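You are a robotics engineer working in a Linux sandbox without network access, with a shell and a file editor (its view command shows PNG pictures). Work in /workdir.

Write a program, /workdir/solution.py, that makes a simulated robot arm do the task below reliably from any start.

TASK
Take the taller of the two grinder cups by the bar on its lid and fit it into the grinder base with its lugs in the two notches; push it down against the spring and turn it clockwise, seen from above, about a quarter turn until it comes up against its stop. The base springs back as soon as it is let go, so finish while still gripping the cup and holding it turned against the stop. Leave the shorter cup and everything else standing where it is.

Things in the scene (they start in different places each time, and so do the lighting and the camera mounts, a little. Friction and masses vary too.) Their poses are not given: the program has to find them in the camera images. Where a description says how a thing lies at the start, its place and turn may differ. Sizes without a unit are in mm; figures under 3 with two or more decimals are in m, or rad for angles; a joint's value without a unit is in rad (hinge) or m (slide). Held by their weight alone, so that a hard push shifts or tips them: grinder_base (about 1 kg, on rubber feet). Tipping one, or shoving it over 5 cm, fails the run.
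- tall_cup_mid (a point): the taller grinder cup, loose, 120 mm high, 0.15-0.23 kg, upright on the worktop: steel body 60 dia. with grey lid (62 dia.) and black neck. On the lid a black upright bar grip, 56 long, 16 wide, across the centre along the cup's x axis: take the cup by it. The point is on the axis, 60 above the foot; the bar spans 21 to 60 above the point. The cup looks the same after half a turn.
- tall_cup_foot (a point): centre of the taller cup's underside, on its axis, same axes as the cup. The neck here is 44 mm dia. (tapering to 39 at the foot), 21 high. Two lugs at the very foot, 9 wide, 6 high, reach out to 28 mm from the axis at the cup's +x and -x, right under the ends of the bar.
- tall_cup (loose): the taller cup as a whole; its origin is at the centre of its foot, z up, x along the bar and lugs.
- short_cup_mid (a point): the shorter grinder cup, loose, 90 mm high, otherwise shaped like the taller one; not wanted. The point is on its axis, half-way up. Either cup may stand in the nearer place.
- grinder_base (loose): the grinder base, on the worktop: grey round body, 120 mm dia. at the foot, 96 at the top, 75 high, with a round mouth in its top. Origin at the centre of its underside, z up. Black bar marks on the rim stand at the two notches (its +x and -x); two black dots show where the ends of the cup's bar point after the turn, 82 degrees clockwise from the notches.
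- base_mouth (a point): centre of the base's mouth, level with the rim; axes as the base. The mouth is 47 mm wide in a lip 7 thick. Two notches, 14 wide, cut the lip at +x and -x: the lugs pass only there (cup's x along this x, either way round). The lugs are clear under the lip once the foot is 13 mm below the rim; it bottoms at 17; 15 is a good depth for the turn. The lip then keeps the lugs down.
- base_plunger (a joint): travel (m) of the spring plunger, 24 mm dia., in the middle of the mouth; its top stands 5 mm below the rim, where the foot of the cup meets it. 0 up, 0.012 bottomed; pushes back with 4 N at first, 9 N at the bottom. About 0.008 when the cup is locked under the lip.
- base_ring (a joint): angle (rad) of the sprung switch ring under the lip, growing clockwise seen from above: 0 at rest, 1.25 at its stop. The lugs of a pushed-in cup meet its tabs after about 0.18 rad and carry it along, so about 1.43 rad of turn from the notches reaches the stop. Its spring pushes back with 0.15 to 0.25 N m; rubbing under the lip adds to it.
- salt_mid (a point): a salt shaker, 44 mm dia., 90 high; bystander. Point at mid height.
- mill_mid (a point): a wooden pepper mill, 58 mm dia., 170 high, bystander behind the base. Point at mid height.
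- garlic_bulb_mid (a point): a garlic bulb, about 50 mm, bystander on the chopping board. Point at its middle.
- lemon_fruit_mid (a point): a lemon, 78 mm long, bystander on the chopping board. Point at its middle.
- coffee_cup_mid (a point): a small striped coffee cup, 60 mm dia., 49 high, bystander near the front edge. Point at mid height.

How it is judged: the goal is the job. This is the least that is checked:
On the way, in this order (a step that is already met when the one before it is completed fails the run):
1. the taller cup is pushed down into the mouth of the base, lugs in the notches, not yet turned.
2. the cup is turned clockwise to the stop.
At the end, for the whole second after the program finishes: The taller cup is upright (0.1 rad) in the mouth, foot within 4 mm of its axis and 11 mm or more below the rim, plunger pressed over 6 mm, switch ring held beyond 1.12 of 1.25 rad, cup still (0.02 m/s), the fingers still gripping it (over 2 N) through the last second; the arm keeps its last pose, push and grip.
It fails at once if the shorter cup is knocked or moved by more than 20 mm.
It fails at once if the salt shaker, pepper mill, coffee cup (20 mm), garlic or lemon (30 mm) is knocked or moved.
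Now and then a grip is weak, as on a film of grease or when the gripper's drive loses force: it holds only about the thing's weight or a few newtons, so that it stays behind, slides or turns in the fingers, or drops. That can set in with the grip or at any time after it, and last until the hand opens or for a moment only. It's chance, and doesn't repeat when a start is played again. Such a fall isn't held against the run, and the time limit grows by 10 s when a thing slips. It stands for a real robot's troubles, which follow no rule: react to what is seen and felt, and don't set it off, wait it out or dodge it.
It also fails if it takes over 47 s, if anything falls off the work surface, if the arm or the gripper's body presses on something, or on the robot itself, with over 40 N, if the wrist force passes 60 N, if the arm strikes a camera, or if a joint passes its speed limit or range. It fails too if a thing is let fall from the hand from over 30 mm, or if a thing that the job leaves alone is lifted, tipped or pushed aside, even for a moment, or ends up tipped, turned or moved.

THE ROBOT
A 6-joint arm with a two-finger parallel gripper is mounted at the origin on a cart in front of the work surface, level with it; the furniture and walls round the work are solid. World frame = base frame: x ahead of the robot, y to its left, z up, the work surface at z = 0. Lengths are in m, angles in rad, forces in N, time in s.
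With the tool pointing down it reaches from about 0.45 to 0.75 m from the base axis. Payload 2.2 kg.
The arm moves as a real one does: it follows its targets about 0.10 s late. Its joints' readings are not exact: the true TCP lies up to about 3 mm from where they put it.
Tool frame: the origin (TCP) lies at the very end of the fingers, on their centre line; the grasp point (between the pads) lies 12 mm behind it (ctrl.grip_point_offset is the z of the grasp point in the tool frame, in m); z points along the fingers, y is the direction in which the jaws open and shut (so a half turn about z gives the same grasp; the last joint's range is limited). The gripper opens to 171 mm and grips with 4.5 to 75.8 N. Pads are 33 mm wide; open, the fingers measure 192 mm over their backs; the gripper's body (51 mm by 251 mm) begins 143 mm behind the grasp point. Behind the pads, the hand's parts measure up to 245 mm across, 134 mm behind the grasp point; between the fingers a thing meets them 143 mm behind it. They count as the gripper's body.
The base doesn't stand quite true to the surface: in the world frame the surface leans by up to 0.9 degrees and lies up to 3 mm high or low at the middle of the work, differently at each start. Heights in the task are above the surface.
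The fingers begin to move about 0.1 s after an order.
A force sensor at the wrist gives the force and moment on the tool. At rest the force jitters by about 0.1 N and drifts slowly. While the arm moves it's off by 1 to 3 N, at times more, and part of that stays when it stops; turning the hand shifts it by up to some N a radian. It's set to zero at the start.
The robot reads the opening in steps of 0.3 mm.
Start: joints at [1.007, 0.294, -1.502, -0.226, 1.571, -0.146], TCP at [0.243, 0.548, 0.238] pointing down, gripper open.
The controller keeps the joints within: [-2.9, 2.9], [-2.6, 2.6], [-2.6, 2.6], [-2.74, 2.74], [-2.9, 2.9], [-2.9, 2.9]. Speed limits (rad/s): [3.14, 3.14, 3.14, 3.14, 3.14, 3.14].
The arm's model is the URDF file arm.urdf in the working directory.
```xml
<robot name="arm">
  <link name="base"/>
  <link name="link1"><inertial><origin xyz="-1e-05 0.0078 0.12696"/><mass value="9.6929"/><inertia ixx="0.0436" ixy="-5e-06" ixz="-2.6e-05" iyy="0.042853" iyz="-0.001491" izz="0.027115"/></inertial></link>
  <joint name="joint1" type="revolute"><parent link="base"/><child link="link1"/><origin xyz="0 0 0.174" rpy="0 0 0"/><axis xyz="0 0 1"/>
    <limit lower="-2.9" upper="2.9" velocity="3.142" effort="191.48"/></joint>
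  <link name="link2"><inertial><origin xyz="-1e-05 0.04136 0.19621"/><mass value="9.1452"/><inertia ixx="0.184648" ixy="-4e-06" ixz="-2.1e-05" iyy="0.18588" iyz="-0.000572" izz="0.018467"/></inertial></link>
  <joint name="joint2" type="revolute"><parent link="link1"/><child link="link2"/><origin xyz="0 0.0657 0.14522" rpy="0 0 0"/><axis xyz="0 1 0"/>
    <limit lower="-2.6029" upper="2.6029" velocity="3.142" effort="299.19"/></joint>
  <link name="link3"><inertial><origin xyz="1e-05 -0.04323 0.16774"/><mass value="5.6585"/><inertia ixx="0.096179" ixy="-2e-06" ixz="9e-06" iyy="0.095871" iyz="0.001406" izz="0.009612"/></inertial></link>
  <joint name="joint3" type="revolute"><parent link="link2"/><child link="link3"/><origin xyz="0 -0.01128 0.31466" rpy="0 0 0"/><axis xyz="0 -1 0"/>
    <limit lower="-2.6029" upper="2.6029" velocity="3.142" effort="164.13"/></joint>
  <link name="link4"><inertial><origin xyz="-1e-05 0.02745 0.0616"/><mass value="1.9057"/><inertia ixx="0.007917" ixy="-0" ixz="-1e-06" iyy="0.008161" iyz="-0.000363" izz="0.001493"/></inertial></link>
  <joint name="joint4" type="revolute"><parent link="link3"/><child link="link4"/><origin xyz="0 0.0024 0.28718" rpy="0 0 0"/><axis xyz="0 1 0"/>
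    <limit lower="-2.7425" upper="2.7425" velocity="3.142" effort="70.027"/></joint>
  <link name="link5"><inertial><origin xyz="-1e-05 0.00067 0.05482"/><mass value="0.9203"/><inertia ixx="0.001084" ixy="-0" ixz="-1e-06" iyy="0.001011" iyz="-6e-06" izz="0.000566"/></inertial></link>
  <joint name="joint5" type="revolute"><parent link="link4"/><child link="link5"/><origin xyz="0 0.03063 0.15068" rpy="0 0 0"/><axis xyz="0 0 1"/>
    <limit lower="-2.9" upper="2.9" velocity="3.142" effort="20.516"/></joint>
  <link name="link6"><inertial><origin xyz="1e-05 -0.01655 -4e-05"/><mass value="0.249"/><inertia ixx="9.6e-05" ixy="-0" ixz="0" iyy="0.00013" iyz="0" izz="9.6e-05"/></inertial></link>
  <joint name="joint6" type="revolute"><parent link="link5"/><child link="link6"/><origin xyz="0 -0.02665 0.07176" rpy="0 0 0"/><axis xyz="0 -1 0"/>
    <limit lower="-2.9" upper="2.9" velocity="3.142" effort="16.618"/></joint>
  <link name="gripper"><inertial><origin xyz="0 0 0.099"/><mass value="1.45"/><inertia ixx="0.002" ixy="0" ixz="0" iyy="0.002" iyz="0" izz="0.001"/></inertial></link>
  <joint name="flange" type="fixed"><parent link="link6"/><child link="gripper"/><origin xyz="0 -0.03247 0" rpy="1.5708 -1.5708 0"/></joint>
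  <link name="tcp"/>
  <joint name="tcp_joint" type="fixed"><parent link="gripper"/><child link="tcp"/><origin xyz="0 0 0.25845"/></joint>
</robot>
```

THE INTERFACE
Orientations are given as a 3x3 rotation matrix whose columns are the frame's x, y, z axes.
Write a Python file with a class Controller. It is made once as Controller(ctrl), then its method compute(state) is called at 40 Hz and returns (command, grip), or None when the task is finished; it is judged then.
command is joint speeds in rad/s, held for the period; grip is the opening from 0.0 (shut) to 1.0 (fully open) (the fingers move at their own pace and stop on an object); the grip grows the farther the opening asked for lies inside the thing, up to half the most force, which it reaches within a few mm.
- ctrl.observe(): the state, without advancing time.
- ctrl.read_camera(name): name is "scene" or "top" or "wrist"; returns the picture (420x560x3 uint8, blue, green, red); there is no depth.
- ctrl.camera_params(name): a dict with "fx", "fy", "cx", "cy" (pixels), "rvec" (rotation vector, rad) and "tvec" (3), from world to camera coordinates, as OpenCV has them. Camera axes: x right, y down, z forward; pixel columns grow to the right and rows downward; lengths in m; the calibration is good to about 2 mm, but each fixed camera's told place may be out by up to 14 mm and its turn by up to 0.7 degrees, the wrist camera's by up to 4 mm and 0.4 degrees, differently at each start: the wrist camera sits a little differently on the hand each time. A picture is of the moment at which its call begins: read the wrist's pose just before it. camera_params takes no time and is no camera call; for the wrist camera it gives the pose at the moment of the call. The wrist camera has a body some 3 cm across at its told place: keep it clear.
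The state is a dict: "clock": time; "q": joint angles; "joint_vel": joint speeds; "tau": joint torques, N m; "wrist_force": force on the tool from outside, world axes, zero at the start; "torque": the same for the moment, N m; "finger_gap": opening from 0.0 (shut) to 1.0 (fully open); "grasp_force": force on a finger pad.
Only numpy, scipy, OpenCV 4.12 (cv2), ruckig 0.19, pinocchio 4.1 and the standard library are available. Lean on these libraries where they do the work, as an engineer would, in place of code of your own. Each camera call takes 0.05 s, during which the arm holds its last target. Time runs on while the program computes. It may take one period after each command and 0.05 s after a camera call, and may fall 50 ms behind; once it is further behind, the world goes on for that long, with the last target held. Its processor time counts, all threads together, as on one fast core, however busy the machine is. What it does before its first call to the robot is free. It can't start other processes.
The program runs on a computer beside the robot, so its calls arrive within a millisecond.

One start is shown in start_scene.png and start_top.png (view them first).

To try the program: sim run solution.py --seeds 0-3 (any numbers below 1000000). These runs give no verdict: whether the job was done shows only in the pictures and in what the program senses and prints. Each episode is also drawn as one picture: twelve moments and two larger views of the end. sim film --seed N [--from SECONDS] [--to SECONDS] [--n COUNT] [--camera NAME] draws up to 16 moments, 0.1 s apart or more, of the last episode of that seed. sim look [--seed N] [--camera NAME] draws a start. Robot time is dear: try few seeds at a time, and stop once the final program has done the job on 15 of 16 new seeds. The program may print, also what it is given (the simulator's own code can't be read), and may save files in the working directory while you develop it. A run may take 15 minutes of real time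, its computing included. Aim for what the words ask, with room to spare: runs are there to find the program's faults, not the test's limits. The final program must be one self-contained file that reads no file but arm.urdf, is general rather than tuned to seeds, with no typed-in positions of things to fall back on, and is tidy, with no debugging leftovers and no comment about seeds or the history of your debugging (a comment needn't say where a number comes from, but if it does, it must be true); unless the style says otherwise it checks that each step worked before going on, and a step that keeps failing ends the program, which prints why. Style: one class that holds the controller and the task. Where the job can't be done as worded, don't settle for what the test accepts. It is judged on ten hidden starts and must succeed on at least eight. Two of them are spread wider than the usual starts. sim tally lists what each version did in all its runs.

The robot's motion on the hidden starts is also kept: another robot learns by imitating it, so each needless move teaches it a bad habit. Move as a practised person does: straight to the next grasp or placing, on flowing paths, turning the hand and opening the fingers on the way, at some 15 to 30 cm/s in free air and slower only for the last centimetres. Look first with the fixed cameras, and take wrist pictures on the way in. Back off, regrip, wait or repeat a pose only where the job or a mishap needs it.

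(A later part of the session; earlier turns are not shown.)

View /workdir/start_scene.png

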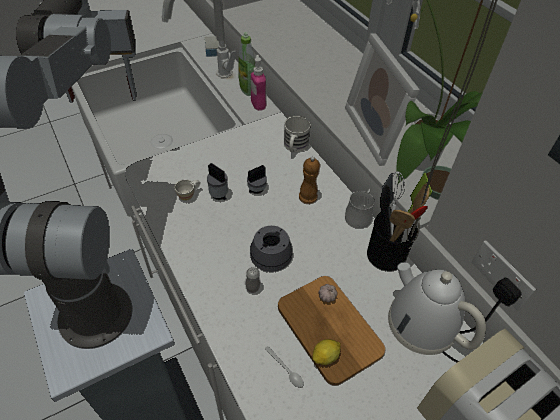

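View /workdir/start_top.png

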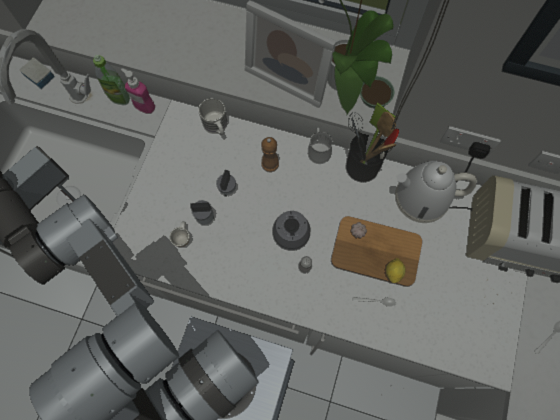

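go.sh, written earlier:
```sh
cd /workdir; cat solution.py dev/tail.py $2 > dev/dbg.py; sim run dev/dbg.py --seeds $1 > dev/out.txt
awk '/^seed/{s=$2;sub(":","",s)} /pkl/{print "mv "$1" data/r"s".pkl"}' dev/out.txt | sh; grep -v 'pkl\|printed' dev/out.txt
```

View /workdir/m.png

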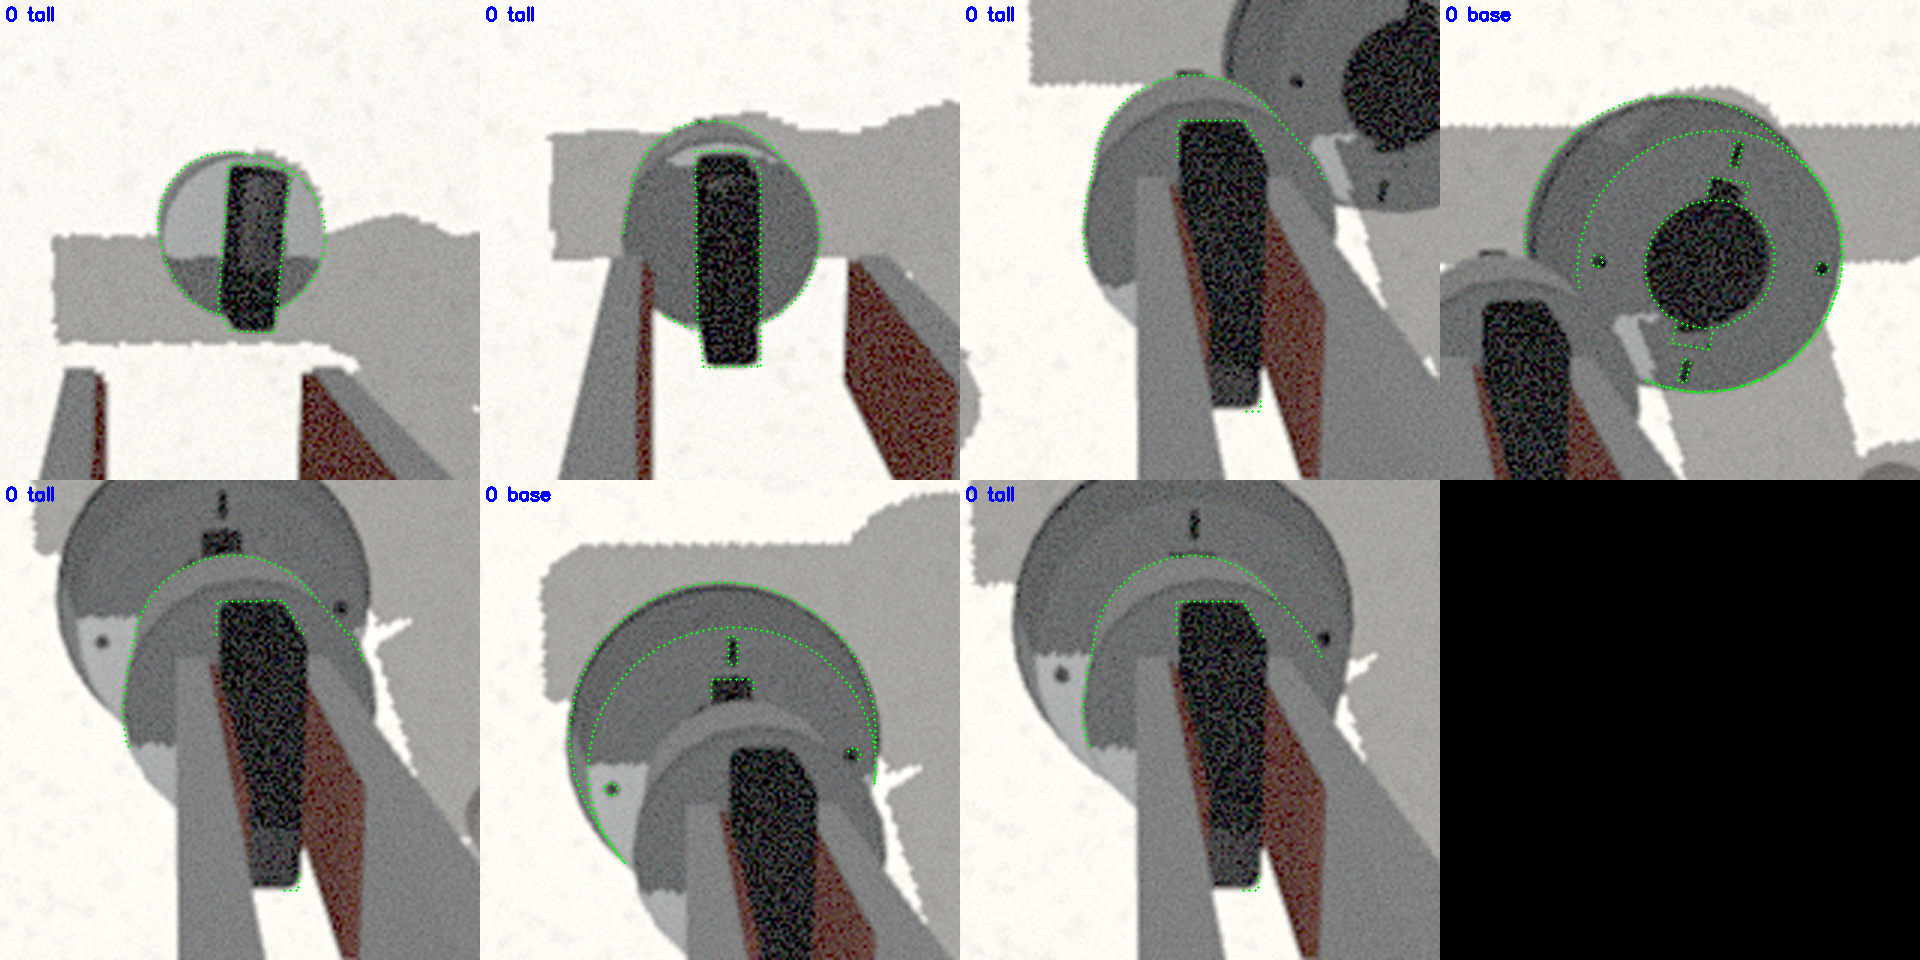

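```bash
cd /workdir; python3 -c "
import pickle,cv2,numpy as np
d=pickle.load(open('data/r0.pkl','rb'))
g=lambda k:cv2.resize((np.clip(k/150,0,1)**.7*255).astype(np.uint8),(500,500),interpolation=cv2.INTER_CUBIC)
cv2.imwrite('m.png',np.hstack([g(d['end'][0][130:290,220:380]),g(d['V'][1][2]['picture'][170:260,240:330]),g(d['end'][1][170:260,240:330])]))"
```

View /workdir/m.png

View /workdir/pics/film_29_0.png

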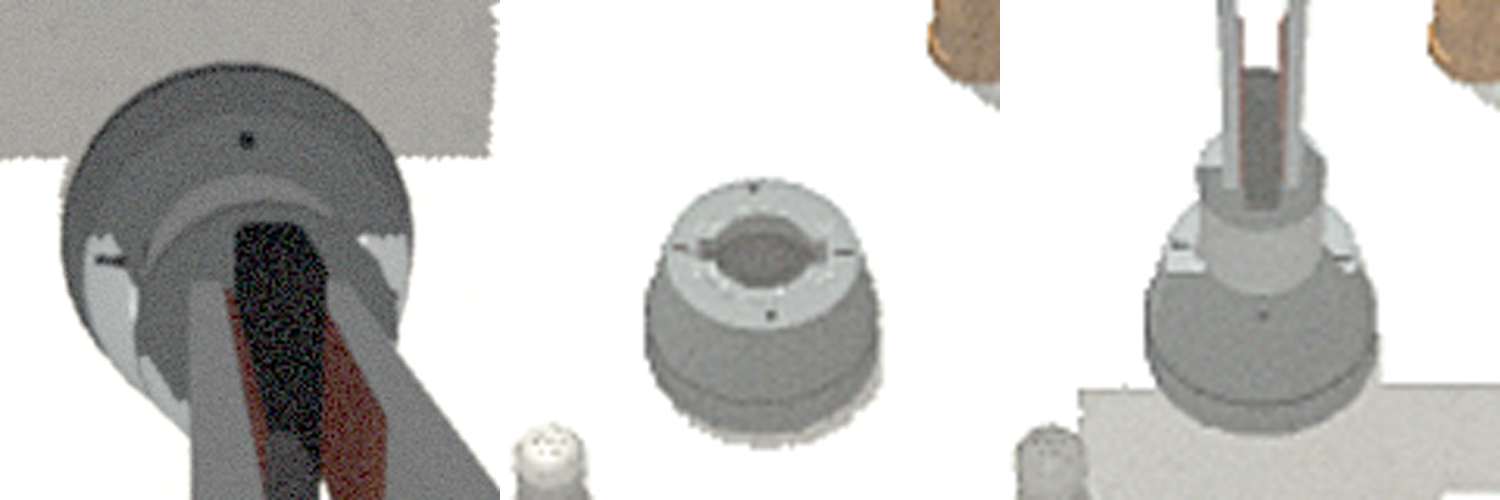

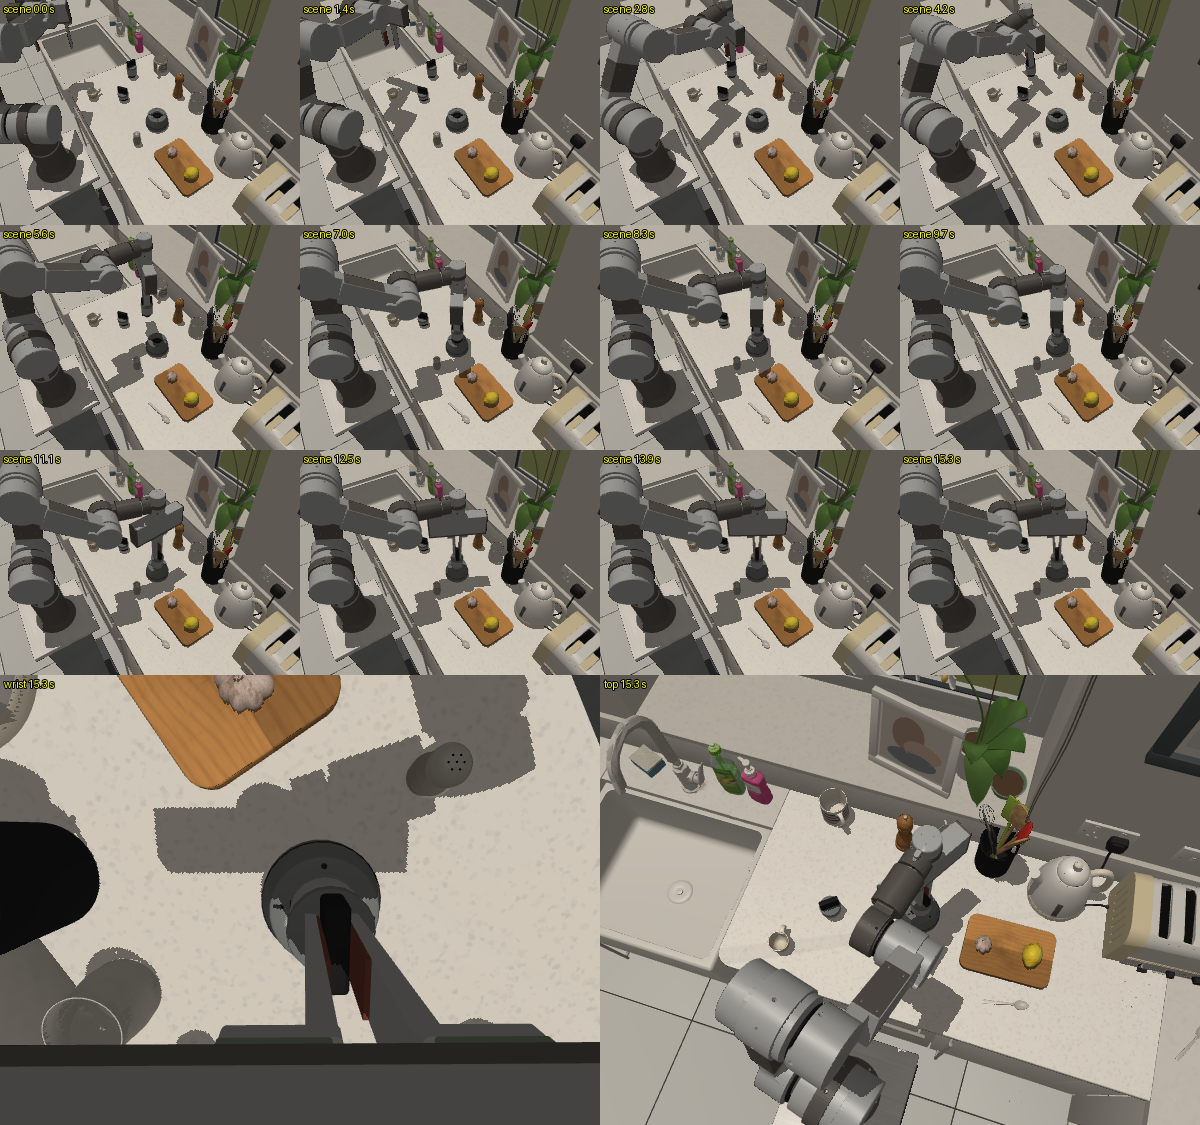

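```bash
cd /workdir; cat > dev/exp.py <<'E'
GRASP_HEIGHT=LID+.011
_C=Controller
class Controller(_C):
    def _grasp(s):
        yield from s._until(s.time+.4)
        s.rest=np.mean(s.wrenches,axis=0);s.touching=True
        s._stroke(s.goal-(0,0,.015,0),speed=.008)
        while s._felt()[2]<2: yield from s._tick()
        z=s._hand()[2,3];print('TRUE cup z %.1f'%((z-LID)*1000));s._halt();s.touching=False
        yield from s._until(s._stroke(np.r_[s.goal[:2],z+.004,s.goal[3]])+.1)
        yield from _C._grasp(s)
    def _turn(s):
        y0=s.goal[3];s._stroke(s.goal-(0,0,0,1.62),spin=.5)
        for i in range(14):
            yield from s._until(s.time+.15)
            v=yield from s._wrist_picture()
            b=_B._refine(s,[v],'base',s.base,s.base,[.01,.01,.001,.001,.001,.2]);b=_B._refine(s,[v],'base',b,b,[.01,.01,.001,.001,.001,.2]);s.base=b
            H=v['hand'];print('turn %.3f'%(y0-s._yaw(H,s._place(s.time)[3])),_f(b),s._felt()[:3],'%.3f'%s._felt()[5])
E
bash dev/go.sh 1-2 dev/exp.py; python3 dev/log.py 1 7 11 3 | grep push;  python3 dev/log.py 2 7 12 3 | grep push
```

```text
seed 1: ran (14.77 s, 0.23 s of it while the program computed)
  peaks (forces smoothed over 0.04 s; joint_speed as a share of its limit): {'wrist_N': 15.66, 'joint_speed': 0.41}
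    0.00 -> 
    0.35 pads sc 0.43 from [0. 3. 0.] [ 0. -0.  0.] to [ 0.2  3.2 -0.2] [0. 0. 0.]
    0.03 -> _reach
    2.48 tall sc 0.72 from [616.4 180.5   0. ] [ 0. -0. 15.] to [615.6 179.4  -6.2] [-0.2  0.2 13.2]
    2.95 tall sc 0.74 from [614.6 180.4  -6.2] [ 0.  -0.  13.2] to [615.2 180.3  -2.7] [-0.2  0.5 13.2]
    3.70 -> _grasp
    TRUE cup z -0.5
    5.70 -> _grasp/_grasp
    6.15 -> _carry
    7.22 tall sc 0.74 from [ -0.1   0.  -87.5] [ 0. -0.  0.] to [ -0.8  -0.6 -86.2] [-0.   0.2  0. ]
    7.22 base sc 0.75 from [501. 126.   0.] [ 0.  -0.  15.1] to [504.1 126.8   2.9] [ 0.  -0.  11.8]
    7.97 tall sc 0.75 from [ -0.8  -0.6 -86.2] [-0.   0.2  0. ] to [ -0.4  -0.5 -86.5] [-0.   0.2  0. ]
    7.97 base sc 0.67 from [503.1 121.8   2.9] [ 0.  -0.  15.2] to [503.8 122.1   0.1] [-0.   0.5 15.4]
    8.20 -> _push_in
    9.30 tall sc 0.67 from [ -0.4  -0.5 -86.5] [-0.   0.2  0. ] to [ -1.   -0.4 -86.7] [-0.   0.3  0. ]
    9.88 -> _turn
    turn 0.007 [503.8 122.    1.3] [-0.   0.5 15.8] [ 0.2 -0.3  3.8] 0.009
    turn 0.108 [503.7 122.3   2.1] [ 0.   0.6 16.6] [-0.   1.1  3.7] 0.009
    turn 0.233 [503.6 122.5   3.1] [ 0.   0.6 15.8] [0.3 0.9 3. ] 0.018
    turn 0.358 [503.5 122.8   2.7] [-0.   0.7 13.4] [-0.2  1.3  3.8] 0.017
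    turn 0.483 [503.4 123.1   2.7] [-0.   0.7 10.9] [-0.1  1.3  3.3] 0.015
    turn 0.608 [503.4 123.5   2.7] [-0.   0.8 10. ] [0.2 1.6 3.7] 0.010
    turn 0.732 [503.4 123.9   2.8] [ 0.   0.8 10.7] [-0.2  1.1  3.3] 0.004
    turn 0.857 [503.6 124.2   3.4] [ 0.   0.8 12.2] [-0.3  1.4  3.6] 0.009
    turn 0.982 [503.7 124.6   3.5] [ 0.1  0.8 12.4] [0.4 1.6 3.1] 0.006
    turn 1.107 [503.9 124.8   3.6] [ 0.1  0.8 10.4] [-0.1  1.3  3.3] -0.002
    turn 1.232 [504.1 125.1   3.7] [ 0.1  0.8 11.1] [0.2 1.7 3.6] -0.002
    turn 1.357 [504.4 125.4   3.9] [0.1 0.8 9.5] [0.5 1.6 3.4] -0.002
    turn 1.482 [504.6 125.6   3.5] [0.2 0.8 9.3] [0.5 1.9 3.8] -0.011
    turn 1.599 [505.  125.8   3.4] [ 0.3  0.8 12.9] [0.6 1.8 3.7] -0.004
    13.38 -> 
seed 2: ran (16.67 s, 0.28 s of it while the program computed)
  peaks (forces smoothed over 0.04 s; joint_speed as a share of its limit): {'wrist_N': 18.43, 'joint_speed': 0.34}
    0.00 -> 
    0.40 pads sc 0.55 from [-1.  0.  0.] [ 0. -0.  0.] to [-1.  -0.3 -1.2] [-0.1  0.  -0.3]
    0.03 -> _reach
    2.25 tall sc 0.79 from [617.1 327.7   0. ] [  0.   0. -60.] to [617.3 329.   -0.5] [  0.1   0.  -57.7]
    2.67 tall sc 0.82 from [616.3 330.   -0.5] [  0.    0.  -57.7] to [616.4 329.8   0.5] [  0.    0.4 -57.2]
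    3.42 -> _grasp
    TRUE cup z 3.9
    5.40 -> _grasp/_grasp
    5.85 -> _carry
    7.72 tall sc 0.82 from [ -0.1   0.  -88.9] [ 0. -0.  0.] to [ -1.6  -0.7 -88.8] [-0.   0.1 -0. ]
    7.72 base sc 0.70 from [635.5 -31.    0. ] [  0.   0. -30.] to [634.6 -31.1  -2.9] [ -0.1  -0.1 -28.1]
    8.35 tall sc 0.70 from [ -1.6  -0.7 -88.8] [-0.   0.1 -0. ] to [ -1.6  -0.5 -89.4] [-0.1  0.  -0. ]
    8.35 base sc 0.74 from [633.6 -29.1  -2.9] [  0.    0.  -28.1] to [634.5 -30.3  -0.8] [ -0.1   0.1 -28.1]
    8.57 -> _push_in
    11.20 tall sc 0.74 from [ -1.6  -0.5 -89.4] [-0.1  0.  -0. ] to [ -1.9  -0.9 -89.8] [-0.2  0.1 -0. ]
    11.78 -> _turn
    turn 0.006 [634.3 -29.6  -0.2] [ -0.1   0.1 -28.2] [0.7 0.1 7.9] -0.005
    turn 0.107 [634.4 -29.3  -0.5] [ -0.    0.1 -28.4] [ 0.  -0.   8.3] -0.002
    turn 0.230 [634.4 -28.9  -0.8] [  0.    0.2 -28.4] [0.1 0.2 7.9] 0.163
    turn 0.355 [634.6 -28.5  -0.5] [  0.1   0.2 -28.5] [0.  1.3 8.2] 0.172
    turn 0.480 [634.7 -28.2  -0.4] [  0.1   0.2 -28.5] [-0.3  1.1  8.3] 0.179
    turn 0.605 [634.9 -27.8  -0.2] [  0.2   0.2 -28.5] [-0.2  1.6  8.3] 0.193
    turn 0.730 [635.2 -27.5  -0.8] [  0.2   0.2 -28.5] [-0.2  1.4  8.1] 0.206
    turn 0.855 [635.4 -27.2  -0.9] [  0.3   0.3 -28.5] [0.1 1.3 8.1] 0.211
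    turn 0.979 [635.8 -26.9  -1. ] [  0.3   0.3 -28.5] [-0.4  1.1  7.9] 0.235
    turn 1.104 [636.1 -26.7  -0.8] [  0.4   0.3 -28.7] [-0.3  1.4  7.6] 0.237
    turn 1.229 [636.5 -26.6  -0.3] [  0.4   0.3 -28.8] [-0.4  1.4  7.5] 0.245
    turn 1.354 [636.9 -26.5  -0.3] [  0.5   0.3 -28.8] [-0.1  2.   7.9] 0.252
    turn 1.478 [637.2 -26.6  -0.3] [  0.5   0.3 -30.2] [-0.8  0.8  8.1] 0.364
    turn 1.595 [637.5 -27.   -0. ] [  0.6   0.3 -27.6] [-0.5  0.9  7.9] 0.380
    15.28 -> 
seed 1 drawn, picture: /workdir/pics/film_31_1.png
seed 2 drawn, picture: /workdir/pics/film_31_2.png
2 run
8.22 _push_in [504.6 123.5 166.5] 0.260 [1.3 2.4 7.6] 0.228 F [-0.7  0.6 -0.4] M 0.02 -0.05 0.001 g 15.9 37.9
8.30 _push_in [504.6 122.9 164.6] 0.268 [-0.3  1.1  2.8] 0.248 F [-1.4  0.3 -1.7] M -0.04 0.02 0.002 g 15.9 37.9
8.38 _push_in [504.6 122.8 163.7] 0.269 [-1.6 -0.3 -1.1] 0.261 F [-1.4 -0.5 -2.2] M -0.07 0.06 0.001 g 15.9 37.9
8.45 _push_in [504.6 122.8 162.8] 0.269 [-0.9 -0.5 -0.8] 0.266 F [-0.7 -0.0 -1.9] M -0.04 0.02 -0.005 g 15.9 37.9
8.53 _push_in [504.6 122.8 161.9] 0.269 [ 0.2 -0.4  0.5] 0.267 F [-0.9  0.1 -1.2] M -0.01 -0.02 0.007 g 15.9 37.9
8.60 _push_in [504.6 122.8 161.0] 0.269 [ 0.3 -0.4  0.6] 0.267 F [-2.7  0.1  3.0] M -0.05 0.40 0.002 g 15.9 37.9
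8.68 _push_in [504.6 122.8 160.1] 0.269 [ 1.0 -0.3  1.5] 0.267 F [-3.4 -0.3  6.0] M -0.08 0.81 0.005 g 15.9 37.9
8.75 _push_in [504.6 122.8 159.2] 0.269 [ 1.7 -0.3  2.3] 0.268 F [-4.2 -0.3 10.2] M -0.11 1.22 0.010 g 15.9 37.9
8.82 _push_in [504.6 122.8 158.9] 0.269 [ 2.4 -0.2  2.5] 0.268 F [-5.2 -0.6 13.2] M -0.12 1.47 0.007 g 15.9 37.9
8.90 _push_in [504.6 122.8 158.9] 0.269 [ 2.9 -0.2  2.5] 0.268 F [-5.8 -0.5 15.1] M -0.13 1.57 0.015 g 15.9 37.9
8.97 _push_in [504.6 122.8 158.9] 0.269 [ 2.9 -0.2  2.4] 0.268 F [-6.0 -0.5 14.9] M -0.14 1.61 0.011 g 15.9 37.9
9.05 _push_in [504.6 122.8 158.9] 0.269 [ 2.9 -0.1  2.4] 0.268 F [-6.0 -0.5 15.0] M -0.13 1.63 0.018 g 15.9 37.9
9.12 _push_in [504.6 122.8 158.9] 0.269 [ 2.9 -0.2  2.4] 0.268 F [-6.1 -0.5 15.0] M -0.13 1.64 0.017 g 15.9 37.9
9.20 _push_in [504.6 122.8 158.9] 0.269 [ 2.9 -0.1  2.4] 0.268 F [-6.0 -0.5 15.0] M -0.13 1.64 0.010 g 15.9 37.9
9.32 _push_in [504.6 122.8 159.0] 0.269 [ 2.9 -0.2  2.3] 0.268 F [-6.0 -0.5 15.0] M -0.13 1.63 0.013 g 15.9 37.9
9.40 _push_in [504.6 122.8 160.7] 0.269 [ 2.9 -0.1  0.6] 0.268 F [-6.0 -0.5 15.0] M -0.14 1.63 0.011 g 15.9 37.9
9.47 _push_in [504.6 122.8 162.9] 0.269 [ 2.7 -0.2 -1.5] 0.268 F [-2.6 -0.2 11.7] M -0.02 0.46 0.004 g 15.9 37.9
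9.55 _push_in [504.6 122.8 163.3] 0.269 [ 1.6 -0.3 -1.7] 0.267 F [0.7 0.3 3.4] M 0.05 -0.55 -0.003 g 15.9 37.9
9.62 _push_in [504.6 122.8 163.3] 0.269 [ 0.4 -0.3 -1.6] 0.268 F [-0.3  0.0  1.6] M 0.04 -0.31 0.004 g 15.9 37.9
9.70 _push_in [504.6 122.8 163.3] 0.269 [ 0.0 -0.3 -1.6] 0.267 F [0.2 0.1 1.8] M 0.01 -0.39 0.002 g 15.9 37.9
9.78 _push_in [504.6 122.8 163.3] 0.269 [-0.0 -0.4 -1.7] 0.267 F [0.2 0.1 2.0] M 0.04 -0.47 -0.003 g 15.9 37.9
9.85 _push_in [504.6 122.8 163.3] 0.269 [-0.1 -0.4 -1.6] 0.267 F [0.1 0.1 2.1] M 0.04 -0.45 0.004 g 15.9 37.9
8.60 _push_in [636.4 -30.5 168.2] -0.490 [ 1.3 -0.6  6.2] -0.489 F [-0.1 -0.4 -1.1] M -0.03 -0.01 -0.002 g 15.9 37.8
8.68 _push_in [636.4 -30.5 166.6] -0.490 [ 1.2 -0.1  4.2] -0.489 F [-0.1  0.2 -1.1] M -0.02 -0.03 -0.011 g 15.9 37.8
8.75 _push_in [636.4 -30.5 165.7] -0.490 [-0.8  0.2 -0.1] -0.489 F [-0.3 -0.4 -3.8] M -0.03 0.07 -0.003 g 15.9 37.8
8.82 _push_in [636.4 -30.5 164.8] -0.490 [-1.2  0.3 -1.2] -0.489 F [-0.7 -0.5 -2.9] M -0.02 0.08 -0.005 g 15.9 37.8
8.90 _push_in [636.4 -30.5 163.9] -0.490 [-0.0  0.1  0.3] -0.489 F [-0.1 -0.2 -1.7] M -0.04 -0.01 0.000 g 15.9 37.8
8.97 _push_in [636.4 -30.5 163.0] -0.490 [ 0.5 -0.0  1.1] -0.489 F [-0.1 -0.4 -1.7] M -0.04 -0.01 0.001 g 15.9 37.8
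9.05 _push_in [636.4 -30.5 162.2] -0.490 [0.1 0.0 0.8] -0.489 F [-0.6 -0.4 -1.9] M -0.03 0.03 -0.005 g 15.9 37.8
9.12 _push_in [636.4 -30.5 161.3] -0.490 [-0.2  0.1  0.3] -0.489 F [-0.5 -0.5 -2.2] M -0.03 0.03 -0.006 g 15.9 37.8
9.20 _push_in [636.4 -30.5 160.4] -0.490 [-0.2  0.1  0.3] -0.489 F [-0.6 -0.4 -2.4] M -0.03 0.01 -0.006 g 15.9 37.8
9.28 _push_in [636.4 -30.5 159.5] -0.490 [-0.1  0.0  0.4] -0.489 F [-0.4 -0.5 -2.2] M -0.03 0.02 -0.005 g 15.9 37.8
9.35 _push_in [636.4 -30.5 158.6] -0.490 [-0.1  0.0  0.4] -0.489 F [-0.4 -0.2 -1.8] M -0.03 0.02 -0.009 g 15.9 37.8
9.43 _push_in [636.4 -30.5 157.7] -0.490 [-0.2  0.1  0.3] -0.489 F [-0.6 -0.2 -1.8] M -0.04 0.02 -0.001 g 15.9 37.8
9.50 _push_in [636.4 -30.5 156.8] -0.490 [-0.2  0.0  0.3] -0.489 F [-0.7 -0.6 -2.0] M -0.03 0.03 -0.001 g 15.9 37.8
9.57 _push_in [636.4 -30.5 155.9] -0.490 [-0.1  0.0  0.4] -0.489 F [-1.8 -0.5  1.0] M 0.03 0.36 -0.004 g 15.9 37.8
9.65 _push_in [636.4 -30.5 155.0] -0.490 [ 0.5 -0.1  1.2] -0.489 F [-1.4 -0.3  2.2] M 0.02 0.40 -0.000 g 15.9 37.8
9.72 _push_in [636.4 -30.5 154.1] -0.490 [ 0.6 -0.1  1.4] -0.489 F [-1.5 -0.3  2.4] M 0.04 0.42 -0.000 g 15.9 37.8
9.80 _push_in [636.4 -30.5 153.2] -0.490 [ 0.5 -0.1  1.3] -0.489 F [-1.3 -0.3  2.4] M 0.01 0.24 -0.005 g 15.9 37.8
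9.88 _push_in [636.4 -30.5 152.3] -0.490 [ 0.5 -0.1  1.2] -0.489 F [-1.2 -0.1  2.5] M 0.01 0.17 -0.011 g 15.9 37.8
9.95 _push_in [636.4 -30.5 151.4] -0.490 [ 0.5 -0.1  1.2] -0.489 F [-1.0 -0.3  2.9] M 0.02 0.10 -0.007 g 15.9 37.8
10.03 _push_in [636.4 -30.5 150.5] -0.490 [ 0.5 -0.1  1.2] -0.489 F [-0.9  0.0  3.8] M -0.00 0.03 -0.005 g 15.9 37.8
10.10 _push_in [636.4 -30.5 149.6] -0.490 [ 0.5 -0.0  1.1] -0.489 F [-0.4 -0.3  3.6] M 0.00 -0.03 -0.003 g 15.9 37.8
10.18 _push_in [636.4 -30.5 148.7] -0.490 [ 0.5 -0.0  1.1] -0.489 F [-0.3 -0.2  4.2] M -0.01 -0.09 -0.002 g 15.9 37.8
10.25 _push_in [636.4 -30.5 147.8] -0.490 [ 0.4 -0.0  1.0] -0.489 F [-0.3 -0.7  4.6] M -0.00 -0.15 -0.006 g 15.9 37.8
10.32 _push_in [636.4 -30.5 146.9] -0.490 [ 0.5 -0.0  1.1] -0.489 F [ 0.2 -0.5  4.7] M -0.01 -0.21 -0.008 g 15.9 37.8
10.40 _push_in [636.4 -30.5 146.0] -0.490 [ 0.5 -0.0  1.1] -0.489 F [-0.2 -0.3  5.3] M -0.02 -0.24 -0.007 g 15.9 37.8
10.47 _push_in [636.4 -30.5 145.1] -0.490 [ 0.5 -0.0  1.1] -0.489 F [-0.4 -0.3  5.4] M 0.01 -0.16 -0.007 g 15.9 37.8
10.55 _push_in [636.4 -30.5 144.2] -0.490 [ 0.5 -0.0  1.1] -0.489 F [-0.5 -0.2  6.0] M 0.03 -0.07 -0.003 g 15.9 37.8
10.62 _push_in [636.4 -30.5 143.3] -0.490 [ 0.5 -0.0  1.2] -0.489 F [-0.6 -0.1  6.3] M 0.05 0.02 0.003 g 15.9 37.8
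10.70 _push_in [636.4 -30.5 142.7] -0.490 [ 0.8 -0.1  1.4] -0.489 F [-3.7  0.8 11.5] M 0.26 1.23 -0.001 g 15.9 37.8
10.78 _push_in [636.4 -30.5 142.7] -0.490 [ 1.1 -0.0  1.4] -0.489 F [-6.7  0.9 17.0] M 0.45 2.32 0.015 g 15.9 37.8
10.85 _push_in [636.4 -30.5 142.7] -0.490 [ 1.1 -0.0  1.4] -0.489 F [-7.2  0.9 17.0] M 0.48 2.47 0.010 g 15.9 37.8
10.93 _push_in [636.4 -30.5 142.7] -0.490 [1.1 0.0 1.4] -0.489 F [-7.3  0.8 17.1] M 0.49 2.50 0.010 g 15.9 37.8
11.00 _push_in [636.4 -30.5 142.7] -0.490 [ 1.2 -0.0  1.4] -0.489 F [-7.3  0.9 17.0] M 0.48 2.51 0.009 g 15.9 37.8
11.07 _push_in [636.4 -30.5 142.7] -0.490 [ 1.1 -0.0  1.4] -0.489 F [-7.3  0.9 17.0] M 0.49 2.51 0.020 g 15.9 37.8
11.20 _push_in [636.4 -30.5 142.7] -0.490 [ 1.1 -0.0  1.3] -0.489 F [-7.3  1.0 17.1] M 0.48 2.52 0.021 g 15.9 37.8
11.28 _push_in [636.4 -30.5 143.7] -0.490 [ 1.1 -0.0  0.3] -0.489 F [-7.4  0.9 17.1] M 0.48 2.52 0.014 g 15.9 37.8
11.35 _push_in [636.4 -30.5 145.6] -0.490 [ 1.1  0.0 -1.5] -0.489 F [-7.1  0.8 17.2] M 0.47 2.42 0.019 g 15.9 37.8
11.43 _push_in [636.4 -30.5 146.1] -0.490 [ 0.7  0.0 -1.9] -0.489 F [-0.8 -0.0  8.5] M 0.07 0.05 0.007 g 15.9 37.8
11.50 _push_in [636.4 -30.5 146.1] -0.490 [ 0.6  0.1 -1.3] -0.489 F [ 0.5 -0.5  6.3] M 0.01 -0.47 0.003 g 15.9 37.8
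11.57 _push_in [636.4 -30.5 146.1] -0.490 [ 0.6  0.0 -1.0] -0.489 F [ 0.7 -0.4  6.0] M -0.05 -0.49 -0.006 g 15.9 37.8
11.65 _push_in [636.4 -30.5 146.1] -0.490 [ 0.6  0.0 -1.1] -0.489 F [ 0.8 -0.5  6.0] M -0.00 -0.57 0.003 g 15.9 37.8
11.72 _push_in [636.4 -30.5 146.1] -0.490 [ 0.6  0.1 -1.0] -0.489 F [ 0.8 -0.4  6.2] M -0.05 -0.52 -0.004 g 15.9 37.8
```

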